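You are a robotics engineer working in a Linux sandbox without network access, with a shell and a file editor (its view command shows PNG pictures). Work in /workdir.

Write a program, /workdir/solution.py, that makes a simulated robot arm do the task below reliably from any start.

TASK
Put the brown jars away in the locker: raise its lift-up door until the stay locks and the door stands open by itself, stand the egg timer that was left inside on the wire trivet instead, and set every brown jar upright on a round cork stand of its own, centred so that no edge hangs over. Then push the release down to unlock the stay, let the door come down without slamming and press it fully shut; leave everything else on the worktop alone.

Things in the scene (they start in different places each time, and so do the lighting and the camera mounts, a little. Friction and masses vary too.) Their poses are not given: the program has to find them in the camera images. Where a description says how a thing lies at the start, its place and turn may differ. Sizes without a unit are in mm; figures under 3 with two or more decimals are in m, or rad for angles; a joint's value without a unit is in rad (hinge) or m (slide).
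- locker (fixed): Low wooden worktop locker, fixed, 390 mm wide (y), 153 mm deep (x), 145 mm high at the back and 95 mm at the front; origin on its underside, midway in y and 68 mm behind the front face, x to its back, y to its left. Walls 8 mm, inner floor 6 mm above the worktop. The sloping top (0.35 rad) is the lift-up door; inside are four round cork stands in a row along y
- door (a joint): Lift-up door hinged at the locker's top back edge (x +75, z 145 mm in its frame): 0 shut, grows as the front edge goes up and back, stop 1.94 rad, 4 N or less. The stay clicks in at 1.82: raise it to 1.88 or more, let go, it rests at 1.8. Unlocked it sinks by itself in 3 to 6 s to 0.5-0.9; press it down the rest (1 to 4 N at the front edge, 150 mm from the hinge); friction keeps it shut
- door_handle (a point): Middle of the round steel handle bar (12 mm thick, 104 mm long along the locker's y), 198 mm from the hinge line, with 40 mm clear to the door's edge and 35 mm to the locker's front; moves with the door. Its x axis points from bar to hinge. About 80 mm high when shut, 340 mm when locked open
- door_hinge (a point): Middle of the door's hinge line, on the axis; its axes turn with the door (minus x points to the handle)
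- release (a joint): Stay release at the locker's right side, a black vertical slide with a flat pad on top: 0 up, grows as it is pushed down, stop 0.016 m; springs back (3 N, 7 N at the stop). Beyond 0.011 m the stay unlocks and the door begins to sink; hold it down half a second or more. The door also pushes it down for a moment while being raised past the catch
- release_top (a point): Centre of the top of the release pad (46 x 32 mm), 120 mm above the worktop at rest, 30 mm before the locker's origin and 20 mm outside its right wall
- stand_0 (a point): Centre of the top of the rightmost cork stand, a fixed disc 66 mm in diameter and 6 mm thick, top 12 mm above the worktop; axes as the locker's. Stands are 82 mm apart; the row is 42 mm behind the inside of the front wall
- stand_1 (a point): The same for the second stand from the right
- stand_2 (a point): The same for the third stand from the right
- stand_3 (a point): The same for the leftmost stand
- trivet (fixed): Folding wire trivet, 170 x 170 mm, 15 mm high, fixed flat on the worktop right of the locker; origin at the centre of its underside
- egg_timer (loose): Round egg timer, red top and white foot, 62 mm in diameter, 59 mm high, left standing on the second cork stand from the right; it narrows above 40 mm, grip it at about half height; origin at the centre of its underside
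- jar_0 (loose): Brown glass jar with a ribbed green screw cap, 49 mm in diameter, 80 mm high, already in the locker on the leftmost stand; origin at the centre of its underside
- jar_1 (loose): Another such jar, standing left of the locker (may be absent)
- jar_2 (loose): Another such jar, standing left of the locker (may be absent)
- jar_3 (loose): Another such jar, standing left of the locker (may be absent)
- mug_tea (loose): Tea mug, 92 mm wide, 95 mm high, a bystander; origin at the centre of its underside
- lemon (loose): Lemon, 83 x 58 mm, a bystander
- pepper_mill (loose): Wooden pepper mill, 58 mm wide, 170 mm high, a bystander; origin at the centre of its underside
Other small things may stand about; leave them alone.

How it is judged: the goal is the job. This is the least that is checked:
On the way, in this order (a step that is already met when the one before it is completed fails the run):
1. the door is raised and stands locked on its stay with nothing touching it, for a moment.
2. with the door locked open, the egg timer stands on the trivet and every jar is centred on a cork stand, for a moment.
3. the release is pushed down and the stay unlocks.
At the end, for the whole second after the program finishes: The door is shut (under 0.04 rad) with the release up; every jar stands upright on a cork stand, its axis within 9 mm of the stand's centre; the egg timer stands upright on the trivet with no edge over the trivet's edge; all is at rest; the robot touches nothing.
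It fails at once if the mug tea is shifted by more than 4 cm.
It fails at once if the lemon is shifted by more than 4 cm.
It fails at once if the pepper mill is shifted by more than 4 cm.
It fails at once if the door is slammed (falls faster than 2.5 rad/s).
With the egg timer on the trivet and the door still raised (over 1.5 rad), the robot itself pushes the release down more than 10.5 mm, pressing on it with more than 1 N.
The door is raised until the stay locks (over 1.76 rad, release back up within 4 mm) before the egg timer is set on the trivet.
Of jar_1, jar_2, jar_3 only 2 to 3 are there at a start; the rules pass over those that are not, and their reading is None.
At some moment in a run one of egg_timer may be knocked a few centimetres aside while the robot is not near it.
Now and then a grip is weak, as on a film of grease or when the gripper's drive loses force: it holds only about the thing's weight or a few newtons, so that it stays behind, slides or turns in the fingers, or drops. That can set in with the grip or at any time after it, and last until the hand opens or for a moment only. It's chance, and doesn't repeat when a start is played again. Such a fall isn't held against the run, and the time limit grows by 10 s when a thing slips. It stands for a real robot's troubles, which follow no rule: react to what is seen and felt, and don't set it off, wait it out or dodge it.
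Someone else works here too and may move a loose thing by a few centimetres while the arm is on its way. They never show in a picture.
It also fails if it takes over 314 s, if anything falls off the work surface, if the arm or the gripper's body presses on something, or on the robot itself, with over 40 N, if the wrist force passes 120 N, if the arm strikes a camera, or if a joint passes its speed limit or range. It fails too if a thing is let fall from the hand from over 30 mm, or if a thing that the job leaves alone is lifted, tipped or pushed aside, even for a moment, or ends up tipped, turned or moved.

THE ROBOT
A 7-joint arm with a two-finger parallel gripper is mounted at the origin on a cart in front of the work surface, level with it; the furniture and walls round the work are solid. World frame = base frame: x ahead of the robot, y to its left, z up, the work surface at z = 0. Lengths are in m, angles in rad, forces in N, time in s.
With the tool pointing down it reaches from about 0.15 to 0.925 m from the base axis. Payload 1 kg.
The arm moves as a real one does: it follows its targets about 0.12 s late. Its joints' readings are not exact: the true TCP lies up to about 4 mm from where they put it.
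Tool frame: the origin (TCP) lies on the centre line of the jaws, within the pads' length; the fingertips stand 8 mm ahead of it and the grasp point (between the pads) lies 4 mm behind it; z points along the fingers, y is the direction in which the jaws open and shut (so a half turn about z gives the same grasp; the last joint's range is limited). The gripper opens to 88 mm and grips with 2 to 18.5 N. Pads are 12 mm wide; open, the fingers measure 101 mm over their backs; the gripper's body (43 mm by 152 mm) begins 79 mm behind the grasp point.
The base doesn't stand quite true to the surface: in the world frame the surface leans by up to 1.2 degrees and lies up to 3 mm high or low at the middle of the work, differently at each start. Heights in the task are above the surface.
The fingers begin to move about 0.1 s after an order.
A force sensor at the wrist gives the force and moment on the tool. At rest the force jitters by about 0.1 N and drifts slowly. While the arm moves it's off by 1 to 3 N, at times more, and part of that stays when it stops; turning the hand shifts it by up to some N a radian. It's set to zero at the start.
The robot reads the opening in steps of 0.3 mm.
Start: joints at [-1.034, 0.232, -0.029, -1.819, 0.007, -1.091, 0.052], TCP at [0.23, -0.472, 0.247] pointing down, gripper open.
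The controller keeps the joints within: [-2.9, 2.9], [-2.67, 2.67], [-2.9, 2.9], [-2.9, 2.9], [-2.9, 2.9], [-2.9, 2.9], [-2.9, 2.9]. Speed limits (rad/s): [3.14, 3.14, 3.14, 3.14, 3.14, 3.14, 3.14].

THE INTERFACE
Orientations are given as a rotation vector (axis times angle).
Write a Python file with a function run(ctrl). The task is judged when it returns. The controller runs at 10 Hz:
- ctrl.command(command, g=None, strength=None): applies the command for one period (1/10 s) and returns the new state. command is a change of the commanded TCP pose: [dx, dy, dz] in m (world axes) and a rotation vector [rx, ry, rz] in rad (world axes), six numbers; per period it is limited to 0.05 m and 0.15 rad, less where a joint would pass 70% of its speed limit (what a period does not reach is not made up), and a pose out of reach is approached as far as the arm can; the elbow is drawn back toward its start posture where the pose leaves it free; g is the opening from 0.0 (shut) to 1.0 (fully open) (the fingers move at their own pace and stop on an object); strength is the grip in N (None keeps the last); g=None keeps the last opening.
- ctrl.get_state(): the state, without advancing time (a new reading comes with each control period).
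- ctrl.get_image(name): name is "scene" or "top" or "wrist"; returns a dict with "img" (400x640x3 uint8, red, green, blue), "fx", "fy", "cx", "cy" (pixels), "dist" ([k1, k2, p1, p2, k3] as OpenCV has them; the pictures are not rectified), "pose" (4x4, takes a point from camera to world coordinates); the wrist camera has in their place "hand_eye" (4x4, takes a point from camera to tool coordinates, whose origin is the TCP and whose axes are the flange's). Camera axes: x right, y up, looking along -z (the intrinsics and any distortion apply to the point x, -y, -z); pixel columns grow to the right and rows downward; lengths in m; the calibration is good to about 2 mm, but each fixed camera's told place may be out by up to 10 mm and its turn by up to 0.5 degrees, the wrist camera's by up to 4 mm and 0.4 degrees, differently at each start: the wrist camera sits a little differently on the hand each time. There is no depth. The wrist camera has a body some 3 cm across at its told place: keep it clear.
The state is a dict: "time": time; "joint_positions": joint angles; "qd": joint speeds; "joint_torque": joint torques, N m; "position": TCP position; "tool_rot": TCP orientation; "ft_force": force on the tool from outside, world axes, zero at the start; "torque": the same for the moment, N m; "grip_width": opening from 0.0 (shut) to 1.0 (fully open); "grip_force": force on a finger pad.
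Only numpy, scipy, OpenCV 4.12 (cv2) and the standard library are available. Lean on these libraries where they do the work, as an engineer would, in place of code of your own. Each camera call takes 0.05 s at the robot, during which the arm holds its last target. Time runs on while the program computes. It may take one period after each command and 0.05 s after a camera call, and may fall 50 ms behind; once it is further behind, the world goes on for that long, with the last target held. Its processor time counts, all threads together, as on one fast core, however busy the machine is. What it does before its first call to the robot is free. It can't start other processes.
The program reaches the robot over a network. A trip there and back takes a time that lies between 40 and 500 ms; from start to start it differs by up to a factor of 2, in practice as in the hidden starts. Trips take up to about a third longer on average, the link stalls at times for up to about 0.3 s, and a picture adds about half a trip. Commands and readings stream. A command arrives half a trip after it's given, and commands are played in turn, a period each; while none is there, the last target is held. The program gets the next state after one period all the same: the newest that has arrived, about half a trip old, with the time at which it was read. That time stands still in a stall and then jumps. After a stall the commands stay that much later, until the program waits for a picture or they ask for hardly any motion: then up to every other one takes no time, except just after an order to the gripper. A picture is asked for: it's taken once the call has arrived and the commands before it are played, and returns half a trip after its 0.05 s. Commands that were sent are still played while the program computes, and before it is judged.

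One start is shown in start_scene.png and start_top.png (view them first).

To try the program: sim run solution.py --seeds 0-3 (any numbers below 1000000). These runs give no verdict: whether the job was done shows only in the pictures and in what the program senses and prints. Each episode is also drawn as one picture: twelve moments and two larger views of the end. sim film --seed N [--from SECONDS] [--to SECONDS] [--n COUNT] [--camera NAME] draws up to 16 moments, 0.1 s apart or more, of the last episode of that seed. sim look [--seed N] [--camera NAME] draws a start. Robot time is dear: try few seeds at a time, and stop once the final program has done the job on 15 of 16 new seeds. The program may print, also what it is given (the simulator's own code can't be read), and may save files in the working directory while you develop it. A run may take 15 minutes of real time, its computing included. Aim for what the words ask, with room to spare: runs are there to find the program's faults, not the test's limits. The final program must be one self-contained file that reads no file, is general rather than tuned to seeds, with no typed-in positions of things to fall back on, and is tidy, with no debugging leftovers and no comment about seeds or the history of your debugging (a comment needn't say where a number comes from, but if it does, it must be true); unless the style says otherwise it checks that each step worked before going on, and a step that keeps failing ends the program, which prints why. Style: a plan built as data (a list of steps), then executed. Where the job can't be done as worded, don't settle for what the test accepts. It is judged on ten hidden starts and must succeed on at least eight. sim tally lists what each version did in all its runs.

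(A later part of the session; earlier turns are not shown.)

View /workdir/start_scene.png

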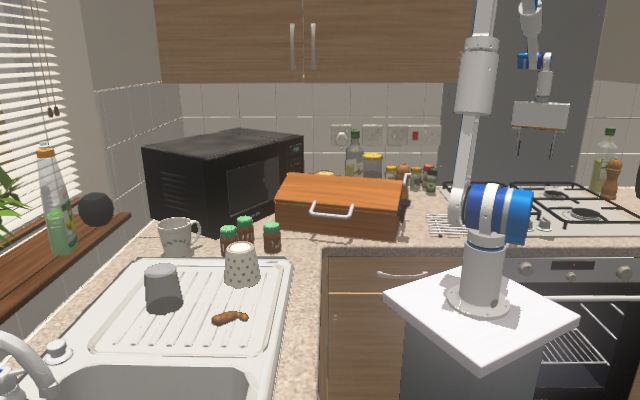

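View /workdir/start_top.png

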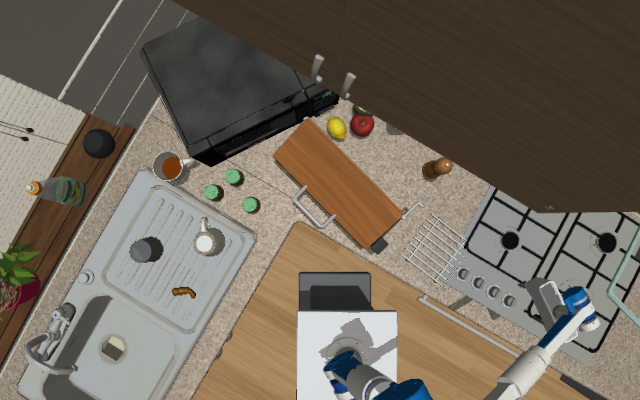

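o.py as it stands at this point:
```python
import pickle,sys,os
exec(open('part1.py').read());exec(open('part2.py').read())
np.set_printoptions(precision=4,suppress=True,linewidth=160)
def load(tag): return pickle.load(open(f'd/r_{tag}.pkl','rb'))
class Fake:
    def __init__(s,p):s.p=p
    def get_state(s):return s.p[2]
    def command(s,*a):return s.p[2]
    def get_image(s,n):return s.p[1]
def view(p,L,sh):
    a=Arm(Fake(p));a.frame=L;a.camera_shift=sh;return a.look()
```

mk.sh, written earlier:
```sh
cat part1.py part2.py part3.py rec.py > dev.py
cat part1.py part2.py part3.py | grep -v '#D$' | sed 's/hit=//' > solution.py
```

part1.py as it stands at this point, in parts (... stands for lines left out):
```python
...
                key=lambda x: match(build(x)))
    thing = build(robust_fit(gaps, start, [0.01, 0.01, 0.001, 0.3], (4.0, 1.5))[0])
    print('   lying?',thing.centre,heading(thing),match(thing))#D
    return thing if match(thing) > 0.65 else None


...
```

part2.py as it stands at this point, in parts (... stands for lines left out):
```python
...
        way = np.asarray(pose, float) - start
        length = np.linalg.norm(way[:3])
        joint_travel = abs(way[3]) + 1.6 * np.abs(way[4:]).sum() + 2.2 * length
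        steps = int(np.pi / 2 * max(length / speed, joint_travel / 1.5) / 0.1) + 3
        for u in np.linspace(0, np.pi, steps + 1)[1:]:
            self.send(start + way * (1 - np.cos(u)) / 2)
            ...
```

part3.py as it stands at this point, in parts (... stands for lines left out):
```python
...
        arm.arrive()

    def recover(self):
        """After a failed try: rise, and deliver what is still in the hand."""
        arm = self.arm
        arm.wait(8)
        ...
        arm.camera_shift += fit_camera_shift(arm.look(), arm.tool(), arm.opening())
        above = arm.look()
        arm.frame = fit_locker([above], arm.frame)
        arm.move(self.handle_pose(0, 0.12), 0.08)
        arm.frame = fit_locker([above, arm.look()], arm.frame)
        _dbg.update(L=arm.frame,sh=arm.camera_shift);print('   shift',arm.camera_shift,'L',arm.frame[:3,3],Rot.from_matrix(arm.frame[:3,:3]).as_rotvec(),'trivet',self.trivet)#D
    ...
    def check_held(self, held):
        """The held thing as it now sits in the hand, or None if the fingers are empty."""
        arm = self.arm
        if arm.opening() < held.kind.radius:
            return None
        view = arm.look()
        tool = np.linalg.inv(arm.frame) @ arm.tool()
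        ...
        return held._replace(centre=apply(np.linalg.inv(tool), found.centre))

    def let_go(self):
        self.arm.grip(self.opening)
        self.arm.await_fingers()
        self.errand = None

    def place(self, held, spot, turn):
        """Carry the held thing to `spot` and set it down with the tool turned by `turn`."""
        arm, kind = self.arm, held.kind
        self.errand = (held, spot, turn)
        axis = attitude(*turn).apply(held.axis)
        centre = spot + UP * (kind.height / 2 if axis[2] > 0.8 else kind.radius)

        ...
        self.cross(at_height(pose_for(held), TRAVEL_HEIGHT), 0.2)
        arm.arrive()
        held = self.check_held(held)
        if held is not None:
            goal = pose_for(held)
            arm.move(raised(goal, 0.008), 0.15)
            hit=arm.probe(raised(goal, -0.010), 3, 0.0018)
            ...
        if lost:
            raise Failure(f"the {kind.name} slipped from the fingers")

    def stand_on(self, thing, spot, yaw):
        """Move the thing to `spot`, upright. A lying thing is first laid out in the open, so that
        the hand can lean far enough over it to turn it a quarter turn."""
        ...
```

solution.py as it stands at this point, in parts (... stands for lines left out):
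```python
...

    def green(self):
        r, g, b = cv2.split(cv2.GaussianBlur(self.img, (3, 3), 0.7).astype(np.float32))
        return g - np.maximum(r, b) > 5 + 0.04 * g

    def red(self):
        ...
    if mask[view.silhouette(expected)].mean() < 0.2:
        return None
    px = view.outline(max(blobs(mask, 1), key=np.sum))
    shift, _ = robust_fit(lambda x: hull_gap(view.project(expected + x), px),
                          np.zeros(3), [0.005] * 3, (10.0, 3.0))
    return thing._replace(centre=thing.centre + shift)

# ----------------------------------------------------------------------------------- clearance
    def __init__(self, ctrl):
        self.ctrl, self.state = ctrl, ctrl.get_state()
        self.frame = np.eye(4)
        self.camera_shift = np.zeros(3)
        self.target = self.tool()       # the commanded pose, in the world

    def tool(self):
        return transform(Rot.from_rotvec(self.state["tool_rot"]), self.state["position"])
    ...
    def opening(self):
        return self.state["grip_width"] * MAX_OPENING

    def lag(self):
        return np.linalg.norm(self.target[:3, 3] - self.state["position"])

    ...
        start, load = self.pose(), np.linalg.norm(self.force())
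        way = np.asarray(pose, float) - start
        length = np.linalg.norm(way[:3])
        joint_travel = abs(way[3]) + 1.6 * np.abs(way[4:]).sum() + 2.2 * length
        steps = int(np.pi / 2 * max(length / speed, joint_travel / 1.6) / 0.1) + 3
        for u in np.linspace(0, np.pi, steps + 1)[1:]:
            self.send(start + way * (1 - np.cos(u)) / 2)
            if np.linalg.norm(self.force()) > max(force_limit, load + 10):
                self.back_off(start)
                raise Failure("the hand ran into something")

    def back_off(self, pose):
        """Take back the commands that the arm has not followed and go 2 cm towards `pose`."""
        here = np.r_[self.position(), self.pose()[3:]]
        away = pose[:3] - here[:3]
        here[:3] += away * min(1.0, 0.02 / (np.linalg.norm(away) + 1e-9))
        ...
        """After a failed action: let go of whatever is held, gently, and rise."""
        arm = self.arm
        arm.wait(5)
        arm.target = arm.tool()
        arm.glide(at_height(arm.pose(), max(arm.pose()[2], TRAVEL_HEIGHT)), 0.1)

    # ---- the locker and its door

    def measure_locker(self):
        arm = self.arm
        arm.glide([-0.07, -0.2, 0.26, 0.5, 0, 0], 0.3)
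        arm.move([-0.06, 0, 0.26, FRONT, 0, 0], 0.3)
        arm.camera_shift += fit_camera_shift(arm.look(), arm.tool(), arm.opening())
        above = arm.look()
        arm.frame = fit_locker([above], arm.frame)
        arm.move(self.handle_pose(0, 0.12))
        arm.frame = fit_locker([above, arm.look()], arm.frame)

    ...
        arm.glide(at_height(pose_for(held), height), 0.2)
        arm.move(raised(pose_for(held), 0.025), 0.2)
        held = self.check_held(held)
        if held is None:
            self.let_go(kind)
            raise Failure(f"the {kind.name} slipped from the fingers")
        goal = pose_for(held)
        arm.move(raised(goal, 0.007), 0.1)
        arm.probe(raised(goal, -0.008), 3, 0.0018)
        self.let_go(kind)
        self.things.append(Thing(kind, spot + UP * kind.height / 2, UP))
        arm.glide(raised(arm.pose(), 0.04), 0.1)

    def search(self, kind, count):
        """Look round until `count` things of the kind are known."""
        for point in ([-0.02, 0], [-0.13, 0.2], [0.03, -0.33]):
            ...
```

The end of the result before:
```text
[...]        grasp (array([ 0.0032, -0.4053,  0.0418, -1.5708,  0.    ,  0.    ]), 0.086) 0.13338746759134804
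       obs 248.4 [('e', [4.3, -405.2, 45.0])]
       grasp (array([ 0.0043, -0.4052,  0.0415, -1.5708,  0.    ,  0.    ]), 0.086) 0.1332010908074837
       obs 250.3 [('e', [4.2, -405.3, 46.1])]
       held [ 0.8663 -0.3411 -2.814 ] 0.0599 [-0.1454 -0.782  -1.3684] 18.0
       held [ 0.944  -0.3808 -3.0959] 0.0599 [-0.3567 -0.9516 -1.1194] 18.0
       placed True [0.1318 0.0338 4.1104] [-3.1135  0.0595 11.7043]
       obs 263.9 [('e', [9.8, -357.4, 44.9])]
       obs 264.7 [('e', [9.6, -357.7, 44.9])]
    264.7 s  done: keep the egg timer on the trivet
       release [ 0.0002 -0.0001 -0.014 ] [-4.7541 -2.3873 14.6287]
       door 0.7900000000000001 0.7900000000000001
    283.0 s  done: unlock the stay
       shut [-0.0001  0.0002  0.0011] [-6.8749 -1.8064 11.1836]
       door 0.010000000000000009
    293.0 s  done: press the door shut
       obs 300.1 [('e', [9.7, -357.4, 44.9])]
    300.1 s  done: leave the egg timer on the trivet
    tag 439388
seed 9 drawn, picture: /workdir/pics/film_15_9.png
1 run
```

```bash
cd /workdir; sim tally | tail -8; python -c "
from o import *
log,pics,dbg=load('439388');print([(i,round(p[2]['time'],1)) for i,p in enumerate(pics) if 92<p[2]['time']<108 or 219<p[2]['time']<232])
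for d,g,s in log[::3]:
    if 99<s['time']<106:print(round(s['time'],1),apply(np.linalg.inv(dbg['L']),s['position']),s['ft_force'],round(s['grip_width']*88,1),round(s['grip_force'],1))
import subprocess
ids=[i for i,p in enumerate(pics) if 93<p[2]['time']<108 or 219<p[2]['time']<232];subprocess.run(['python','show.py','439388',str(ids)])
"
```

View /workdir/m.png

```text
version 6, dev.py: 1 runs, on seeds 4; peak wrist force 27 N, highest fall 0 mm, largest shift of a thing to be left alone 0 mm
version 7, dev.py: 4 runs, on seeds 5-8; peak wrist force 21 N, highest fall 1 mm, largest shift of a thing to be left alone 1 mm
version 8, dev.py: 1 runs, on seeds 5; peak wrist force 10 N, highest fall 43 mm, largest shift of a thing to be left alone 1 mm
version 9, dev.py: 1 runs, on seeds 5; peak wrist force 10 N, highest fall 43 mm, largest shift of a thing to be left alone 1 mm
version 10, dev.py: 1 runs, on seeds 5; peak wrist force 10 N, highest fall 48 mm, largest shift of a thing to be left alone 1 mm
version 11, dev.py: 1 runs, on seeds 9; peak wrist force 11 N, highest fall 102 mm, largest shift of a thing to be left alone 1 mm
version 12, dev.py: 1 runs, on seeds 9; peak wrist force 18 N, highest fall 40 mm, largest shift of a thing to be left alone 1 mm
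The program as it stands hasn't run.
[(20, 92.6), (21, 97.5), (22, 99.5), (23, 107.2), (51, 219.9), (52, 224.8), (53, 229.8)]
99.2 [-0.0183  0.1231  0.1901] [-1.3144  0.1198 -1.1316] 46.6 18.0
99.6 [-0.018  0.123  0.19 ] [-1.5117 -0.0447 -0.9861] 46.6 18.0
99.9 [-0.0173  0.1238  0.1837] [-1.8753 -0.2849 -1.5491] 46.6 18.0
100.2 [-0.0179  0.1232  0.157 ] [-1.5858  0.0134 -1.8918] 46.6 18.0
100.5 [-0.0186  0.1235  0.1211] [-1.3459  0.0954 -1.1932] 46.6 18.0
100.8 [-0.0187  0.1234  0.0892] [-1.4844  0.0263 -1.2858] 46.6 18.0
101.1 [-0.0187  0.1234  0.0733] [-1.5771 -0.0966 -1.2226] 46.6 18.0
101.4 [-0.0185  0.1235  0.0723] [-1.4906 -0.0031 -1.0242] 46.6 18.0
101.7 [-0.0186  0.1234  0.0713] [-1.4421  0.0241 -1.2033] 46.6 18.0
102.0 [-0.0186  0.1234  0.0695] [-1.155  -0.2212 -1.199 ] 46.6 18.0
102.3 [-0.0186  0.1234  0.0677] [-1.4566  0.0999 -0.8172] 46.6 18.0
102.6 [-0.0186  0.1234  0.0659] [-1.6351  0.1985 -0.9811] 46.6 18.0
102.9 [-0.0186  0.1234  0.0641] [-1.5329  0.1176 -0.7402] 46.6 18.0
103.2 [-0.0184  0.1237  0.0629] [-1.9963 -0.314   1.4623] 46.6 18.0
103.5 [-0.0185  0.1237  0.0609] [-1.6477  0.2169  1.4431] 46.6 18.0
103.8 [-0.0187  0.1237  0.059 ] [-1.3651  0.6492  1.6843] 46.6 18.0
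104.1 [-0.0187  0.1236  0.0571] [-1.3042  0.6549  1.4177] 46.6 18.0
104.4 [-0.0187  0.1236  0.0553] [-1.3146  0.9147  1.4892] 46.6 18.0
104.7 [-0.0187  0.1233  0.0539] [-1.1033  0.2303  0.2384] 48.6 0.0
105.0 [-0.019   0.1223  0.0533] [-1.2706  0.128  -0.3022] 75.8 0.0
105.3 [-0.0189  0.1224  0.0533] [-1.3616  0.2094 -0.2353] 76.2 0.0
105.6 [-0.0186  0.1227  0.0633] [-0.8152 -0.0452  0.6601] 76.2 0.0
105.9 [-0.0182  0.1232  0.103 ] [-1.6272 -0.2355 -1.1062] 76.2 0.0
```

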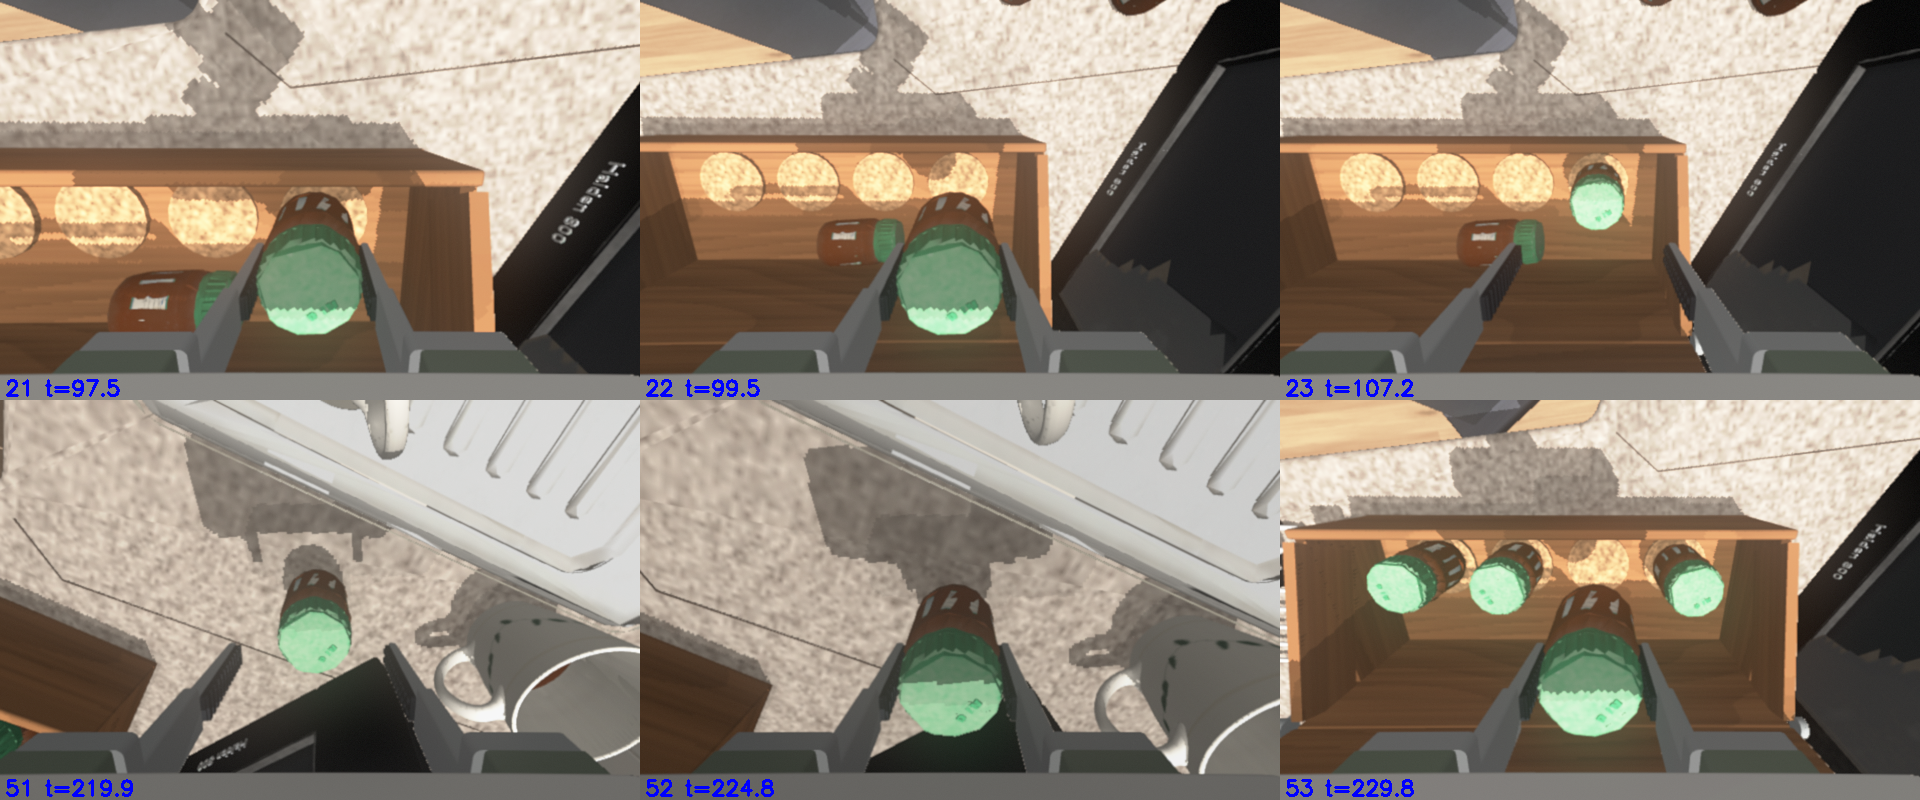

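```bash
cd /workdir; python - <<'E'
s=open('part1.py').read()
s=s.replace("return g - np.maximum(r, b) > 5 + 0.04 * g","return g - np.maximum(r, b) > np.maximum(11, 5 + 0.04 * g)")
s=s.replace("match(thing) > 0.65","match(thing) > 0.5")
s=s.replace('''    shift, _ = robust_fit(lambda x: hull_gap(view.project(expected + x), px),
                          np.zeros(3), [0.005] * 3, (10.0, 3.0))
    return thing._replace(centre=thing.centre + shift)''','''    shift, agreed = robust_fit(lambda x: hull_gap(view.project(expected + x), px),
                               np.zeros(3), [0.005] * 3, (10.0, 3.0))
    print('   agreed',round(agreed,2))#D
    return thing._replace(centre=thing.centre + shift) if agreed > 0.4 else thing''')
open('part1.py','w').write(s)
s=open('part2.py').read()
s=s.replace("        self.camera_shift = np.zeros(3)\n","        self.camera_shift = np.zeros(3)\n        self.carrying = False\n")
s=s.replace('''                raise Failure("the hand ran into something")
''','''                raise Failure("the hand ran into something")
            if self.carrying and self.is_empty():
                self.carrying = False
                raise Failure("the thing slipped from the fingers")
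''')
s=s.replace('''    def lag(self):''','''    def is_empty(self):
        """Whether the fingers have closed further than any loose thing would let them."""
        return self.opening() < 0.025

    def lag(self):''')
s=s.replace("joint_travel = abs(way[3]) + 1.6 * np.abs(way[4:]).sum() + 2.2 * length","joint_travel = abs(way[3]) + 2.6 * np.abs(way[4:]).sum() + 2.2 * length").replace("joint_travel / 1.5","joint_travel / 1.8")
open('part2.py','w').write(s)
s=open('part3.py').read()
s=s.replace("arm.move(self.handle_pose(0, 0.12), 0.08)","arm.move(self.handle_pose(0, 0.12))")
s=s.replace('''        arm.target = arm.tool()
        if arm.pose()[2] < TRAVEL_HEIGHT - 0.01:
            arm.glide(self.hover(arm.pose()), 0.1)
        if self.errand:
            self.place(*self.errand)
''','''        arm.target = arm.tool()
        if self.errand and not arm.is_empty():
            self.place(*self.errand)
            return
        dropped = self.errand is not None
        if dropped:
            self.let_go()
        if arm.pose()[2] < TRAVEL_HEIGHT - 0.01:
            arm.move(self.hover(arm.pose()), 0.1)
        if dropped:
            self.observe()
''').replace('"""After a failed try: rise, and deliver what is still in the hand."""','"""After a failed try: deliver what is still in the hand, or else rise."""')
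s=s.replace("        if arm.opening() < held.kind.radius:\n","        if arm.is_empty():\n")
s=s.replace('''        self.arm.grip(self.opening)
        self.arm.await_fingers()
        self.errand = None''','''        self.errand, self.arm.carrying = None, False
        self.arm.grip(self.opening)
        self.arm.await_fingers()''')
s=s.replace("        self.errand = (held, spot, turn)\n","        self.errand, arm.carrying = (held, spot, turn), True\n")
a=s.index("        if held is not None:\n            goal");b=s.index("    def stand_on(")
s=s[:a]+'''        if held is None:
            raise Failure("the thing slipped from the fingers")
        goal = pose_for(held)
        arm.move(raised(goal, 0.008), 0.15)
        hit=arm.probe(raised(goal, -0.010), 3, 0.0018)
        print('   placed',hit,(arm.position()-goal[:3])*1000,arm.force())#D
        self.let_go()
        arm.move(self.hover(arm.pose()), 0.2)
        self.observe()

'''+s[b:]
open('part3.py','w').write(s)
E
cat > t10.py <<'E'
from o import *
exec(open('part3.py').read())
for tag in('439388','510625','653339'):
  log,pics,dbg=load(tag);j=Job(Fake(pics[0]));print(j.jar_count);j.arm.frame=dbg['L'];j.arm.camera_shift=dbg['sh']
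  for i,p in enumerate(pics):
    w=p[2]['grip_width']*.088
    if .04<w<.062 and i>6:
        j.arm.ctrl=Fake(p);j.arm.state=p[2];k=JAR if w<.05 else TIMER
        print(i,end='');j.check_held(Thing(k,np.array([0,0,k.grip_height-k.height/2]),-UP))
E
python t10.py | paste - - | cut -c1-90; sh mk.sh; cat solution.py
```

```text
4	9   agreed 0.86
   held [-4.1397 -0.7659  4.1965] 0.0599 [-0.7352 -0.8873 -1.3386] 18.0	10   agreed 0.92
   held [-1.0153 -0.3161  0.1708] 0.0599 [ 0.044  -0.7144 -1.2561] 18.0	14   agreed 0.93
   held [-0.7417 -0.1177  1.6411] 0.0469 [-0.8673 -0.8382 -1.1102] 18.0	21   agreed 0.98
   held [-0.6569 -0.3385  0.1316] 0.0466 [-1.1851 -0.9818 -0.9913] 18.0	22   agreed 0.99
   held [-0.6601 -0.3797  0.0852] 0.0466 [-1.2015 -0.8984 -0.8758] 18.0	28   agreed 0.95
   held [-0.8469 -0.1856  0.9305] 0.0469 [-1.066  -0.8763 -1.3883] 18.0	29   agreed 0.97
   held [-0.7326 -0.1556  0.5621] 0.0469 [-1.1995 -0.8262 -1.3975] 18.0	40   agreed 0.3
   held [ 0.  0. -0.] 0.0466 [-0.5862  0.0208 -0.622 ] 18.0	41   agreed 0.3
   held [0. 0. 0.] 0.0466 [-0.9707 -0.7457 -1.0274] 18.0	47   agreed 0.93
   held [-2.945  -0.2157  0.9114] 0.0459 [-1.2029 -0.5347 -1.1118] 18.0	48   agreed 0.92
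   held [-2.8819 -0.1228  0.7477] 0.0459 [-0.8419 -0.5832 -0.681 ] 18.0	52   agreed 0.95
   held [-4.0128  0.0067  3.1707] 0.0466 [-0.6403 -0.9728 -1.4994] 18.0	53   agreed 0.96
   held [-4.1031 -0.0577  3.3398] 0.0466 [-1.0725 -0.6921 -1.369 ] 18.0	60   agreed 0.95
   held [ 0.8655 -0.3411 -3.92  ] 0.0599 [-0.1454 -0.782  -1.3684] 18.0	61   agreed 0.95
   held [ 0.9433 -0.3808 -4.2019] 0.0599 [-0.3567 -0.9516 -1.1194] 18.0	4
9   agreed 1.0	   held [-0.6477 -0.6388 -1.1564] 0.0602 [ 0.616  -1.2993 -1.5158] 18.0
10   agreed 0.95	   held [ 3.7947 -0.2439 -5.9817] 0.0602 [ 0.6137  0.0391 -1.3043] 18.0
14   agreed 0.84	   held [ 0.4875 -0.0737  1.0654] 0.0469 [ 0.6327 -0.7215 -1.272 ] 18.0
15   agreed 0.83	   held [ 0.553  -0.0352  0.8986] 0.0469 [ 0.8745 -1.1985 -1.0372] 18.0
19   agreed 0.8	   held [ 0.4389 -0.0643  1.6357] 0.0459 [ 0.6839 -1.0054 -0.9407] 17.9
20   agreed 0.82	   held [ 0.4781 -0.0619  1.5611] 0.0459 [ 0.6543 -0.9624 -0.8771] 17.9
24   agreed 0.75	   held [-2.4199 -0.2399  1.7349] 0.0469 [ 0.7092 -0.6428 -1.0505] 18.0
25   agreed 0.73	   held [-2.6445 -0.2758  2.276 ] 0.0469 [ 0.9442 -1.0764 -1.12  ] 18.0
4	9   agreed 1.0
   held [ 0.8593 -0.4554 -3.3139] 0.0602 [ 0.0797  1.2838 -1.2553] 18.0	10   agreed 0.99
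   held [ 0.8865 -0.4065 -3.3855] 0.0602 [-0.291   0.8712 -0.9307] 18.0	14   agreed 0.97
   held [ 1.3199 -0.0329 -2.235 ] 0.0462 [ 0.0282  1.2724 -0.7733] 17.9	15   agreed 0.98
   held [ 1.3964  0.0717 -2.4406] 0.0462 [ 0.0465  1.3964 -0.7971] 17.9	19   agreed 0.86
   held [ 0.8228 -0.0363 -1.437 ] 0.0466 [-0.2869  1.1065 -0.9005] 18.0	20   agreed 0.84
   held [ 0.8025 -0.0398 -1.3784] 0.0466 [ 0.0681  1.4703 -0.8018] 18.0	24   agreed 0.84
   held [ 0.8879 -0.0471 -1.1342] 0.0456 [ 0.2023  1.1524 -1.036 ] 17.9	25   agreed 0.83
   held [ 1.0369 -0.0451 -1.4153] 0.0456 [-0.0545  1.2966 -0.6983] 17.9	29   agreed 0.97
   held [-0.4537 -0.0422 -2.0754] 0.0459 [-0.437   0.8888 -0.8981] 17.8	30   agreed 0.99
   held [-0.651  -0.1893 -1.6617] 0.0459 [ 0.1036  1.2784 -0.6784] 17.8	
"""Put the brown jars away in the locker.

The top camera gives a first estimate of the scene; the wrist camera, calibrated on the
fingertips, measures each thing again just before it is handled. Unless a name says otherwise,
points are in the locker's frame (x to its back, y to its left, z up from the worktop) and a
tool pose is the vector (x, y, z, yaw, lean, roll): see `attitude`.
"""
from collections import namedtuple
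from functools import partial
from itertools import product

import cv2
import numpy as np
from scipy.optimize import least_squares
from scipy.spatial.transform import Rotation as Rot

# ------------------------------------------------------------------ sizes and shapes (m, rad)

HINGE = np.array([0.075, 0.0, 0.145])
DOOR_SLOPE, DOOR_LENGTH, DOOR_THICKNESS = 0.35, 0.150, 0.009
HANDLE_RADIUS, HANDLE_SLOPE = 0.198, 0.335
RELEASE_TOP = np.array([-0.030, -0.215, 0.120])
STANDS = np.array([[-0.018, y, 0.012] for y in (-0.123, -0.041, 0.041, 0.123)])
STAND_RADIUS, FLOOR_HEIGHT = 0.033, 0.006
FRONT_WALL, BACK_WALL, SIDE_WALL = -0.060, 0.077, 0.187     # their inner faces
TRIVET_HALF, TRIVET_HEIGHT = 0.085, 0.015
MAX_OPENING, FINGER_THICKNESS, FINGERTIP = 0.088, 0.0065, 0.008

FRONT, LEFT, RIGHT = np.pi, np.pi / 2, -np.pi / 2    # yaws: the side the wrist camera is on


def box(xs, ys, zs):
    return np.array(list(product(xs, ys, zs)), float)


def lathe(*profile):
    """Points of a body of revolution about z, from (radius, height) pairs."""
    a = np.linspace(0, 2 * np.pi, 32, endpoint=False)
    return np.concatenate([np.c_[r * np.cos(a), r * np.sin(a), np.full(a.size, z)]
                           for r, z in profile])


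def on_door(angle, reach, above=0.0, y=0.0):
    """The point `reach` from the hinge and `above` the door's underside."""
    a = angle - DOOR_SLOPE
    return HINGE + [-reach * np.cos(a) + above * np.sin(a), y,
                    reach * np.sin(a) + above * np.cos(a)]


def handle_at(angle, radius=HANDLE_RADIUS):
    return on_door(angle + DOOR_SLOPE - HANDLE_SLOPE, radius)


def door_shape(angle):
    return np.array([on_door(angle, *c)
                     for c in box((-0.005, 0.149), (0, DOOR_THICKNESS), (-0.196, 0.196))])


def finger_shapes(opening, length):
    ys = np.array([0.0008, FINGER_THICKNESS]) + opening / 2
    return [box((-0.006, 0.006), side * ys, (FINGERTIP - length, FINGERTIP)) for side in (1, -1)]


BODY_SHAPE = np.array([[x, y, z] for y in (-0.195, 0.195)
                       for x, z in ((-0.068, 0), (-0.068, 0.092), (0.068, 0.142), (0.068, 0))])
FRONT_WALL_SHAPE = box((-0.068, FRONT_WALL), (-0.195, 0.195), (0, 0.095))

# A kind of loose thing is known by its top, of shape `top`, and by the colour of its lower part.
Kind = namedtuple("Kind", "name radius height grip_height opening colour lower_colour top")
JAR = Kind("jar", 0.0245, 0.080, 0.052, 0.076, "green", "brown",
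           lathe((0.021, 0.0805), (0.0225, 0.0765), (0.0242, 0.063)))
TIMER = Kind("egg timer", 0.031, 0.059, 0.026, 0.086, "red", "white",
             lathe((0.030, 0.025), *[(0.030 * np.cos(a), 0.035 + 0.025 * np.sin(a))
                                     for a in np.linspace(0, 1.45, 7)]))
# `axis` points from a thing's underside to its top; `doubt` is the error that a slanting view adds.
Thing = namedtuple("Thing", "kind centre axis doubt", defaults=[0.02])
UP = np.array([0.0, 0.0, 1.0])

# ------------------------------------------------------------------------------------ geometry

DOWN = Rot.from_euler("x", np.pi)


def attitude(yaw, lean=0.0, roll=0.0):
    """Tool pointing down with the camera towards `yaw`; `lean` tips the wrist to the camera's
    side, `roll` tips it along the jaws."""
    return Rot.from_euler("ZYX", [yaw, lean, roll]) * DOWN


def transform(rot, pos):
    T = np.eye(4)
    T[:3, :3], T[:3, 3] = rot.as_matrix(), pos
    return T


def apply(T, points):
    return np.asarray(points, float) @ T[:3, :3].T + T[:3, 3]


def wrap(angle):
    return (angle + np.pi) % (2 * np.pi) - np.pi


def apart(a, b):
    return np.linalg.norm(a[:2] - b[:2])


def in_locker(point):
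    return FRONT_WALL < point[0] < BACK_WALL and abs(point[1]) < SIDE_WALL


def raised(pose, height):
    return pose + np.r_[0, 0, height, 0, 0, 0]


def at_height(pose, z):
    return raised(pose, z - pose[2])


def drawn_back(pose, distance):
    """The pose moved back along the fingers."""
    return pose - np.r_[attitude(*pose[3:]).apply([0, 0, distance]), 0, 0, 0]


def is_lying(thing):
    return thing.axis[2] < 0.8


def heading(thing):
    return np.arctan2(thing.axis[1], thing.axis[0])


def placed(thing, points):
    """The points, given about the centre of the thing's underside, where the thing is."""
    turn = Rot.align_vectors([thing.axis], [UP])[0]
    return turn.apply(points - UP * thing.kind.height / 2) + thing.centre


def solid(kind):
    return lathe(*[(kind.radius, z) for z in np.linspace(0, kind.height, 7)],
                 (kind.radius / 2, kind.height))


def lower_part(kind):
    return lathe((kind.radius, 0), (kind.radius, kind.top[:, 2].min()))


def hull_gap(model, pixels):
    """Signed distance of the pixels from the convex hull of `model`, negative inside."""
    hull = model[cv2.convexHull(model.astype(np.float32), returnPoints=False)[:, 0]]
    edge = np.roll(hull, -1, 0) - hull
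    normal = np.c_[edge[:, 1], -edge[:, 0]] / (np.linalg.norm(edge, axis=1)[:, None] + 1e-12)
    return (pixels @ normal.T - (hull * normal).sum(1)).max(1)


def robust_fit(gaps, start, spread, scales=(8.0, 2.5, 0.8)):
    """Minimise the pixel `gaps` under a Cauchy loss, with a prior of width `spread` round
    `start`. Returns the parameters and the share of the gaps below 1.5 pixels."""
    start, spread = np.asarray(start, float), np.asarray(spread, float)
    u = np.zeros(start.size)
    for scale in scales:
        def cost(u):
            g = gaps(start + u * spread) / scale
            return np.r_[np.sign(g) * np.sqrt(np.log1p(g * g)), u / scale]
        u = least_squares(cost, u, max_nfev=12, ftol=1e-3, xtol=1e-3).x
    found = start + u * spread
    return found, np.mean(np.abs(gaps(found)) < 1.5)


class Failure(Exception):
    """An action could not be carried through; the message says why."""

# -------------------------------------------------------------------------------------- vision


def blobs(mask, min_area):
    count, labels, stats, _ = cv2.connectedComponentsWithStats(mask.astype(np.uint8))
    return [labels == i for i in range(1, count) if stats[i, cv2.CC_STAT_AREA] >= min_area]


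def disc(radius):
    return cv2.getStructuringElement(cv2.MORPH_ELLIPSE, (2 * radius + 1,) * 2)


def opened(mask, radius):
    return cv2.morphologyEx(mask.astype(np.uint8), cv2.MORPH_OPEN, disc(radius)) > 0


class View:
    """An undistorted picture and where it was taken from."""

    def __init__(self, shot, world_pose):
        self.K = np.array([[shot["fx"], 0, shot["cx"]], [0, shot["fy"], shot["cy"]], [0, 0, 1]])
        maps = cv2.initUndistortRectifyMap(self.K, np.asarray(shot["dist"], float), None, self.K,
                                           shot["img"].shape[1::-1], cv2.CV_32FC1)
        self.img = cv2.remap(shot["img"], *maps, cv2.INTER_LINEAR, borderMode=cv2.BORDER_REPLICATE)
        smooth = cv2.GaussianBlur(self.img, (3, 3), 0.7)
        self.r, self.g, self.b = cv2.split(smooth.astype(np.float32))
        self.hue, self.sat, self.val = cv2.split(cv2.cvtColor(smooth, cv2.COLOR_RGB2HSV))
        self.world_pose = self.pose = world_pose
        self.hidden = np.zeros(self.hue.shape, bool)

    def in_frame(self, frame):
        """From now on take and give points in `frame`."""
        self.pose = np.linalg.inv(frame) @ self.world_pose
        return self

    def project(self, points):
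        c = (np.reshape(points, (-1, 3)) - self.pose[:3, 3]) @ self.pose[:3, :3] * [1, -1, -1]
        return c[:, :2] / np.maximum(c[:, 2:], 0.01) * self.K.diagonal()[:2] + self.K[:2, 2]

    def at_height(self, pixels, z):
        n = (np.reshape(pixels, (-1, 2)) - self.K[:2, 2]) / self.K.diagonal()[:2]
        rays = np.c_[n[:, 0], -n[:, 1], -np.ones(len(n))] @ self.pose[:3, :3].T
        return self.pose[:3, 3] + rays * (z - self.pose[2, 3]) / np.minimum(rays[:, 2:], -1e-3)

    def shows(self, points):
        """The share of the points that lie in the picture and clear of the hand."""
        px = np.round(self.project(points)).astype(int)
        px = px[(px > 5).all(1) & (px < np.array(self.hidden.shape[::-1]) - 6).all(1)]
        return np.sum(~self.hidden[px[:, 1], px[:, 0]]) / len(points)

    def silhouette(self, points, grow=0):
        mask = np.zeros(self.hue.shape, np.uint8)
        cv2.fillConvexPoly(mask, cv2.convexHull(np.round(self.project(points)).astype(np.int32)), 1)
        return (cv2.dilate(mask, disc(grow)) if grow >= 0 else cv2.erode(mask, disc(-grow))) > 0

    def hiding(self, point):
        """The pixels in which a thing at `point` may be covered."""
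        if in_locker(point) and self.pose[0, 3] < FRONT_WALL:
            return self.hidden | self.silhouette(FRONT_WALL_SHAPE, 5)
        return self.hidden

    def outline(self, mask, hidden, step=2):
        """Sub-pixel points on the mask's outer edge, but for the hidden ones."""
        contours = cv2.findContours(mask.astype(np.uint8), cv2.RETR_EXTERNAL,
                                    cv2.CHAIN_APPROX_NONE)[0]
        px = np.concatenate([np.zeros((0, 1, 2), int), *contours])[::step, 0]
        hidden = cv2.dilate(hidden.astype(np.uint8), disc(2)) > 0
        px = px[(px > 5).all(1) & (px < np.array(mask.shape[::-1]) - 6).all(1)
                & ~hidden[px[:, 1], px[:, 0]]]
        if not len(px):
            return np.zeros((0, 2))
        soft = cv2.GaussianBlur(mask.astype(np.float32), (0, 0), 2)
        normal = -np.stack([cv2.Sobel(soft, -1, *d)[px[:, 1], px[:, 0]]
                            for d in ((1, 0), (0, 1))], 1)
        normal /= np.linalg.norm(normal, axis=1, keepdims=True) + 1e-9
        t = np.linspace(-2, 3, 11)
        across = (px[:, None] + t[:, None] * normal[:, None]).astype(np.float32)
        colour = cv2.remap(self.img, across, None, cv2.INTER_LINEAR).astype(float)
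        colour -= colour[:, -1:]
        inside = (colour * colour[:, :1]).sum(2) / ((colour[:, :1] ** 2).sum(2) + 1e-6)
        return px + normal * (t[0] + np.trapezoid(inside.clip(0, 1), t))[:, None]

    def coloured(self, colour):
        r, g, b = self.r, self.g, self.b
        if colour == "green":
            return g - np.maximum(r, b) > np.maximum(11, 5 + 0.04 * g)
        if colour == "red":
            return ((self.hue < 5) | (self.hue > 172)) & (self.sat > 90) & (self.val > 45)
        if colour == "brown":       # redder than the locker's wood, in light or shade
            return (r - b > 12) & (g - b < 0.39 * (r - b + 3)) & (g - b > 0.2 * (r - b))
        return (self.sat < 22) & (self.val > 70)

    def wood(self, sample):
        """Pixels coloured like the wood that fills most of the mask `sample`."""
        sample = sample & (self.sat > 80) & (self.hue > 5) & (self.hue < 18)
        if sample.sum() < 200:
            raise Failure("the locker is not in view")
        hue, sat = np.median(self.hue[sample]), np.median(self.sat[sample])
        return opened((np.abs(self.hue - hue) <= 2) & (self.sat > 0.72 * sat), 1)


def pixels_of(mask):
    return np.argwhere(mask)[:, ::-1]


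def share(mask, region):
    """The share of the region that the mask covers."""
    return np.count_nonzero(mask & region) / max(np.count_nonzero(region), 1)


def rough_locker(top):
    """The locker's frame in the world, from the door's rectangle in the top view."""
    found = []
    for level in range(120, 180, 10):
        for blob in blobs(opened((top.sat > level) & (top.hue > 8) & (top.hue < 18), 2), 3000):
            centre, size, degrees = cv2.minAreaRect(
                top.at_height(pixels_of(blob), 0.13)[:, :2].astype(np.float32))
            misfit = abs(max(size) - 0.392) + abs(min(size) - 0.145)
            found.append((misfit, centre, np.radians(degrees) + np.pi / 2 * (size[0] > size[1])))
< truncated lines 327-874 >
        arm = self.arm
        if self.door_disturbed and self.door_is_locked():
            return
        arm.grip(0.044, 15)
        arm.glide(self.handle_pose(self.door, 0.12))
        arm.move(self.handle_pose(self.door, 0.03))
        self.door_disturbed = True
        try:
            if arm.probe(self.handle_pose(self.door), 8, 0.006):
                raise Failure("the fingers struck the handle")
            arm.grip(0)
            if arm.await_fingers() < 0.008:
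                raise Failure("the fingers missed the handle")
            self.swing_door((RAISED, LOCKED + 0.04))
        finally:
            arm.grip(0.044)
            arm.await_fingers()
            arm.glide(drawn_back(arm.pose(), 0.09), 0.15)

    def swing_door(self, goals):
        """Lead the gripped handle round the hinge to each angle in turn. The path gives way to
        forces across it, so that the arm does not fight the hinge."""
        arm, angle, give = self.arm, self.door, np.zeros(3)
        for goal in goals:
            while angle != goal:
                force = arm.force()
                if arm.opening() < 0.006:
                    raise Failure("the handle slipped from the fingers")
                if np.linalg.norm(force) > 35:
                    raise Failure("the door does not give")
                radial = (handle_at(angle) - HINGE) / HANDLE_RADIUS
                across = radial * (force @ radial) + [0, force[1], 0]
                give += 1.6e-5 * (across - across.clip(-2, 2))
                rate = (0.025 if 0.1 < angle < 1.7 else 0.012) * (arm.lag() < 0.035)
                angle = goal if abs(goal - angle) < rate else angle + np.copysign(rate, goal - angle)
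                arm.send(self.handle_pose(angle) + np.r_[give, 0, 0, 0])
            arm.settle(0.008)

    def measure_door(self):
        """The angle at which the door comes to rest."""
        self.arm.grip(MAX_OPENING)
        self.travel(DOOR_VIEW)
        self.door = fit_door_angle(self.arm.look())
        for _ in range(8):
            self.arm.wait(5)
            before, self.door = self.door, fit_door_angle(self.arm.look())
            if abs(self.door - before) < 0.025:
                break
        return self.door

    def door_is_locked(self):
        return self.measure_door() > LOCKED - 0.07

    def push_release(self):
        arm = self.arm
        touch = np.r_[RELEASE_TOP + [0, -0.003, FINGERTIP + 0.002], RIGHT, 0.3, 0]
        arm.grip(0, 15)
        self.travel(raised(touch, 0.007))
        arm.probe(raised(touch, -0.025), 9, 0.002)
        arm.wait(12)
        arm.glide(raised(touch, 0.03), 0.1)

    def door_has_sunk(self):
        return self.measure_door() < 1.1

    def press_door_shut(self):
        def press(angle):
            return np.r_[on_door(angle, 0.13, DOOR_THICKNESS) + UP * (FINGERTIP + 0.002),
                         FRONT, 0, 0]

        arm = self.arm
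        arm.grip(0, 15)
        angle = max(self.door, 0) + 0.15
        arm.move(press(angle))
        rest = arm.force()
        while angle > 0.07 and arm.force()[2] - rest[2] < 15:
            if arm.lag() < 0.015:
                angle = max(0.07, angle - 0.025)
            arm.send(press(angle))
        self.door = angle
        if angle > 0.07:
            arm.glide(press(angle + 0.2), 0.1)
            raise Failure("something holds the door up")
        arm.settle(0.006)
        arm.probe(press(-0.07), 8, 0.002)
        arm.wait(3)
        arm.glide(raised(press(0), 0.03), 0.1)

    def door_is_shut(self):
        self.arm.move(SHUT_VIEW)
        self.door = fit_door_angle(self.arm.look())
        return self.door < 0.03

    # ---- picking and placing

    def choose_grasp(self, thing, steep):
        """The grasp that keeps the hand clearest of everything else: (pose, opening). A lying
        thing is gripped from above, or, if `steep`, from the side of its top."""
        kind, middle = thing.kind, self.arm.outward(thing.centre)
        point = thing.centre + thing.axis * (kind.grip_height - kind.height / 2)
        liked = RIGHT if point[1] < -0.2 else FRONT
        openings = (kind.opening, 2 * kind.radius + 0.010)
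        if steep:
            options = [(heading(thing) + np.pi, -STEEP, 0, kind.opening)]
        elif is_lying(thing):
            point, tilts = thing.centre, (0, -0.17, 0.17, -0.34, 0.34)
            options = [*product(heading(thing) + np.array([0, np.pi]), tilts, tilts, openings),
                       *product(heading(thing) + np.array([LEFT, RIGHT]), tilts, [0], [MAX_OPENING])]
        else:
            options = product(liked + np.radians(np.arange(0, 360, 15)), (0, 0.12, 0.25, 0.38),
                              [0], openings)
        obstacles, best, grasp = self.obstacles(thing, point), -np.inf, None
        for yaw, lean, roll, opening in options:
            pose = np.r_[point, middle + wrap(yaw - middle), lean, roll]
            cost = (0.002 * abs(pose[3] - liked) + 0.015 * (abs(lean) + abs(roll))
                    + 0.015 * (opening != kind.opening))
            if YAW_RANGE[0] < pose[3] - middle < YAW_RANGE[1] and 0.02 - cost > best:
                room = min(clearance(p, opening, obstacles) for p in
                           (pose, drawn_back(pose, 0.04), drawn_back(pose, 0.09), self.hover(pose)))
                if room > 0.003 and min(room, 0.02) - cost > best:
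                    best, grasp = min(room, 0.02) - cost, (pose, opening)
        if grasp is None:
            raise Failure(f"there is no room to grasp the {kind.name}")
        return grasp

    def pick(self, thing, steep=False):
        """Lift the thing; returns it in the tool's frame."""
        arm, kind, was_lying = self.arm, thing.kind, is_lying(thing)
        grasp, self.opening = self.choose_grasp(thing, steep)
        arm.grip(self.opening, 18)
        self.travel(self.hover(grasp))
        thing = self.look_again(thing)
        for _ in range(3):
            if is_lying(thing) != was_lying:
                raise Failure(f"the {kind.name} does not lie as it seemed to")
            grasp, self.opening = self.choose_grasp(thing, steep)
            arm.grip(self.opening)
            change = self.hover(grasp) - self.hover(arm.pose())
            if np.linalg.norm(change[:3]) > 0.015 or abs(change[3]) > 0.3:
                arm.glide(self.hover(arm.pose()))
                self.cross(self.hover(grasp), 0.25)
            arm.move(drawn_back(grasp, 0.056), 0.15)
            before, thing = thing, self.look_again(thing)
            if apart(before.centre, thing.centre) < 0.006 and before.axis @ thing.axis > 0.99:
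                break
        else:
            raise Failure(f"the {kind.name} keeps moving")
        grasp[:2] += (thing.centre - before.centre)[:2]
        if arm.probe(grasp, 6, 0.006):
            raise Failure(f"the fingers struck something beside the {kind.name}")
        arm.grip(0)
        arm.await_fingers()
        tool = attitude(*grasp[3:]).inv()
        held = Thing(kind, tool.apply(thing.centre - grasp[:3]), tool.apply(thing.axis))
        arm.move(drawn_back(grasp, 0.018), 0.08)
        found = self.check_held(held)
        if found is None or found.centre[2] - held.centre[2] > 0.010:
            self.let_go()
            raise Failure(f"the {kind.name} stayed behind")
        self.things = self.others(thing)
        return held

    def check_held(self, held):
        """The held thing as it now sits in the hand, or None if the fingers are empty."""
        arm = self.arm
        if arm.is_empty():
            return None
        view = arm.look()
        tool = np.linalg.inv(arm.frame) @ arm.tool()
        found = fit_held(view, held._replace(centre=apply(tool, held.centre),
                                             axis=tool[:3, :3] @ held.axis))
        return held._replace(centre=apply(np.linalg.inv(tool), found.centre))

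    def let_go(self):
        self.errand, self.arm.carrying = None, False
        self.arm.grip(self.opening)
        self.arm.await_fingers()

    def place(self, held, spot, turn):
        """Carry the held thing to `spot` and set it down with the tool turned by `turn`."""
        arm, kind = self.arm, held.kind
        self.errand, arm.carrying = (held, spot, turn), True
        axis = attitude(*turn).apply(held.axis)
        centre = spot + UP * (kind.height / 2 if axis[2] > 0.8 else kind.radius)

        def pose_for(thing):
            return np.r_[centre - attitude(*turn).apply(thing.centre), turn]

        start = self.hover(arm.pose())
        arm.glide(start, 0.2)
        if start[4] < -0.5:
            arm.glide(np.r_[start[:4], 0, 0], 0.2)
        if in_locker(spot) and start[0] < -0.1 and start[1] > 0:
            arm.glide(at_height(ENTRY, TRAVEL_HEIGHT), 0.2)
        self.cross(at_height(pose_for(held), TRAVEL_HEIGHT), 0.2)
        arm.arrive()
        held = self.check_held(held)
        if held is None:
            raise Failure("the thing slipped from the fingers")
        goal = pose_for(held)
        arm.move(raised(goal, 0.008), 0.15)
        arm.probe(raised(goal, -0.010), 3, 0.0018)
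        self.let_go()
        arm.move(self.hover(arm.pose()), 0.2)
        self.observe()

    def stand_on(self, thing, spot, yaw):
        """Move the thing to `spot`, upright. A lying thing is first laid out in the open, so that
        the hand can lean far enough over it to turn it a quarter turn."""
        if not is_lying(thing):
            held = self.pick(thing)
            return self.place(held, spot, (yaw, *self.arm.pose()[4:]))
        if thing.kind is TIMER:
            bench, towards = self.trivet, RIGHT
        else:
            bench = max((np.array([-0.14, y, 0]) for y in (0.15, 0.11, 0.19)),
                        key=lambda point: min(self.room_at(point, thing), 0.1))
            towards = self.arm.outward(bench) + 2.25
        if apart(thing.centre, bench) > 0.05 or abs(wrap(heading(thing) - towards)) > 0.3:
            held = self.pick(thing)
            turned, lean, roll = self.arm.pose()[3:]
            middle = self.arm.outward(bench)
            turned = middle + np.clip(wrap(turned + towards - heading(thing) - middle), *YAW_RANGE)
            self.place(held, bench, (turned, lean, roll))
            thing = self.nearest(thing._replace(centre=bench), self.things)
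            if not is_lying(thing):
                return self.stand_on(thing, spot, yaw)
        return self.place(self.pick(thing, steep=True), spot, (yaw, np.pi / 2 - STEEP, 0))

    def search(self, kind, count):
        """Look round until `count` things of the kind are known."""
        for point in ([-0.02, -0.09], [-0.02, 0.09], [-0.14, 0.14], [-0.14, 0.26], [0.03, -0.31]):
            if len(self.known(kind)) >= count:
                return
            self.travel(np.r_[point, 0.22, RIGHT if point[1] < -0.2 else FRONT, 0, 0])
            self.observe()
        if len(self.known(kind)) < count:
            raise Failure(f"one {kind.name} is nowhere to be seen")

    def measure_trivet(self):
        self.arm.grip(MAX_OPENING)
        self.arm.move(np.r_[self.trivet[:2], 0.2, RIGHT, 0, 0], 0.3)
        self.trivet = find_trivet(self.arm.look(), self.trivet, 0.035)

    def move_timer(self):
        self.search(TIMER, 1)
        if not self.timer_is_placed():
            self.stand_on(self.known(TIMER)[0], self.trivet, RIGHT)

    def timer_is_placed(self):
        return any(apart(timer.centre, self.trivet) < ON_TRIVET and not is_lying(timer)
                   for timer in self.known(TIMER))

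    def timer_is_still_placed(self):
        self.travel(np.r_[self.trivet[:2], TRAVEL_HEIGHT, RIGHT, 0, 0])
        self.observe()
        return self.timer_is_placed()

    def loose_jars(self):
        return [jar for jar in self.known(JAR) if self.stand_of(jar) is None]

    def put_jar_away(self, count=len(STANDS)):
        """Unless `count` jars are on stands, move one there: standing ones before lying ones,
        and those astray in the locker first."""
        self.search(JAR, self.jar_count)
        if any(in_locker(jar.centre) for jar in self.loose_jars()):
            self.look_at_stands()
        loose = self.loose_jars()
        if not loose or self.jars_are_away(count):
            return
        for jar in sorted(loose, key=lambda j: (is_lying(j), not in_locker(j.centre), j.centre[1])):
            free = [stand for stand in STANDS if self.room_at(stand, jar) > 0.046]
            if in_locker(jar.centre) and not is_lying(jar):
                free.sort(key=lambda stand: apart(stand, jar.centre))
            if free:
                self.stand_on(jar, free[0], FRONT)
                return
        raise Failure("no stand is free")

    def jars_are_away(self, count):
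        return len({self.stand_of(jar) for jar in self.known(JAR)} - {None}) >= count

    def look_at_stands(self):
        for y in (0.082, -0.082):
            self.travel(np.array([STANDS[0, 0], y, TRAVEL_HEIGHT, FRONT, 0, 0]))
            self.observe()

    def locker_is_stocked(self):
        self.look_at_stands()
        return self.jars_are_away(self.jar_count) and not self.loose_jars()


# ------------------------------------------------------------------------------------ the plan

Step = namedtuple("Step", "name action check", defaults=[lambda: True])
TRIES = 5


def make_plan(job):
    return [
        Step("measure the trivet", job.measure_trivet),
        Step("measure the locker", job.measure_locker),
        Step("raise the door until it locks", job.raise_door, job.door_is_locked),
        Step("stand the egg timer on the trivet", job.move_timer, job.timer_is_placed),
        *[Step(f"get {n} jars on stands", partial(job.put_jar_away, n), partial(job.jars_are_away, n))
          for n in range(2, job.jar_count + 1)],
        Step("keep every jar centred", job.put_jar_away, job.locker_is_stocked),
        Step("keep the egg timer on the trivet", job.move_timer, job.timer_is_still_placed),
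        Step("unlock the stay", job.push_release, job.door_has_sunk),
        Step("press the door shut", job.press_door_shut, job.door_is_shut),
        Step("leave the egg timer on the trivet", job.move_timer, job.timer_is_still_placed),
    ]


def execute(job, step):
    for attempt in range(TRIES):
        try:
            if attempt:
                job.recover()
            step.action()
            if step.check():
                print(f"{job.arm.state['time']:5.1f} s  done: {step.name}")
                return
            reason = "the check afterwards failed"
        except Failure as failure:
            reason = str(failure)
        print(f"{job.arm.state['time']:5.1f} s  not done: {step.name}: {reason}")
    raise Failure(f"could not {step.name} in {TRIES} tries: {reason}")


def run(ctrl):
    try:
        job = Job(ctrl)
        for step in make_plan(job):
            execute(job, step)
    except Failure as failure:
        print(f"Stopped: {failure}")
```

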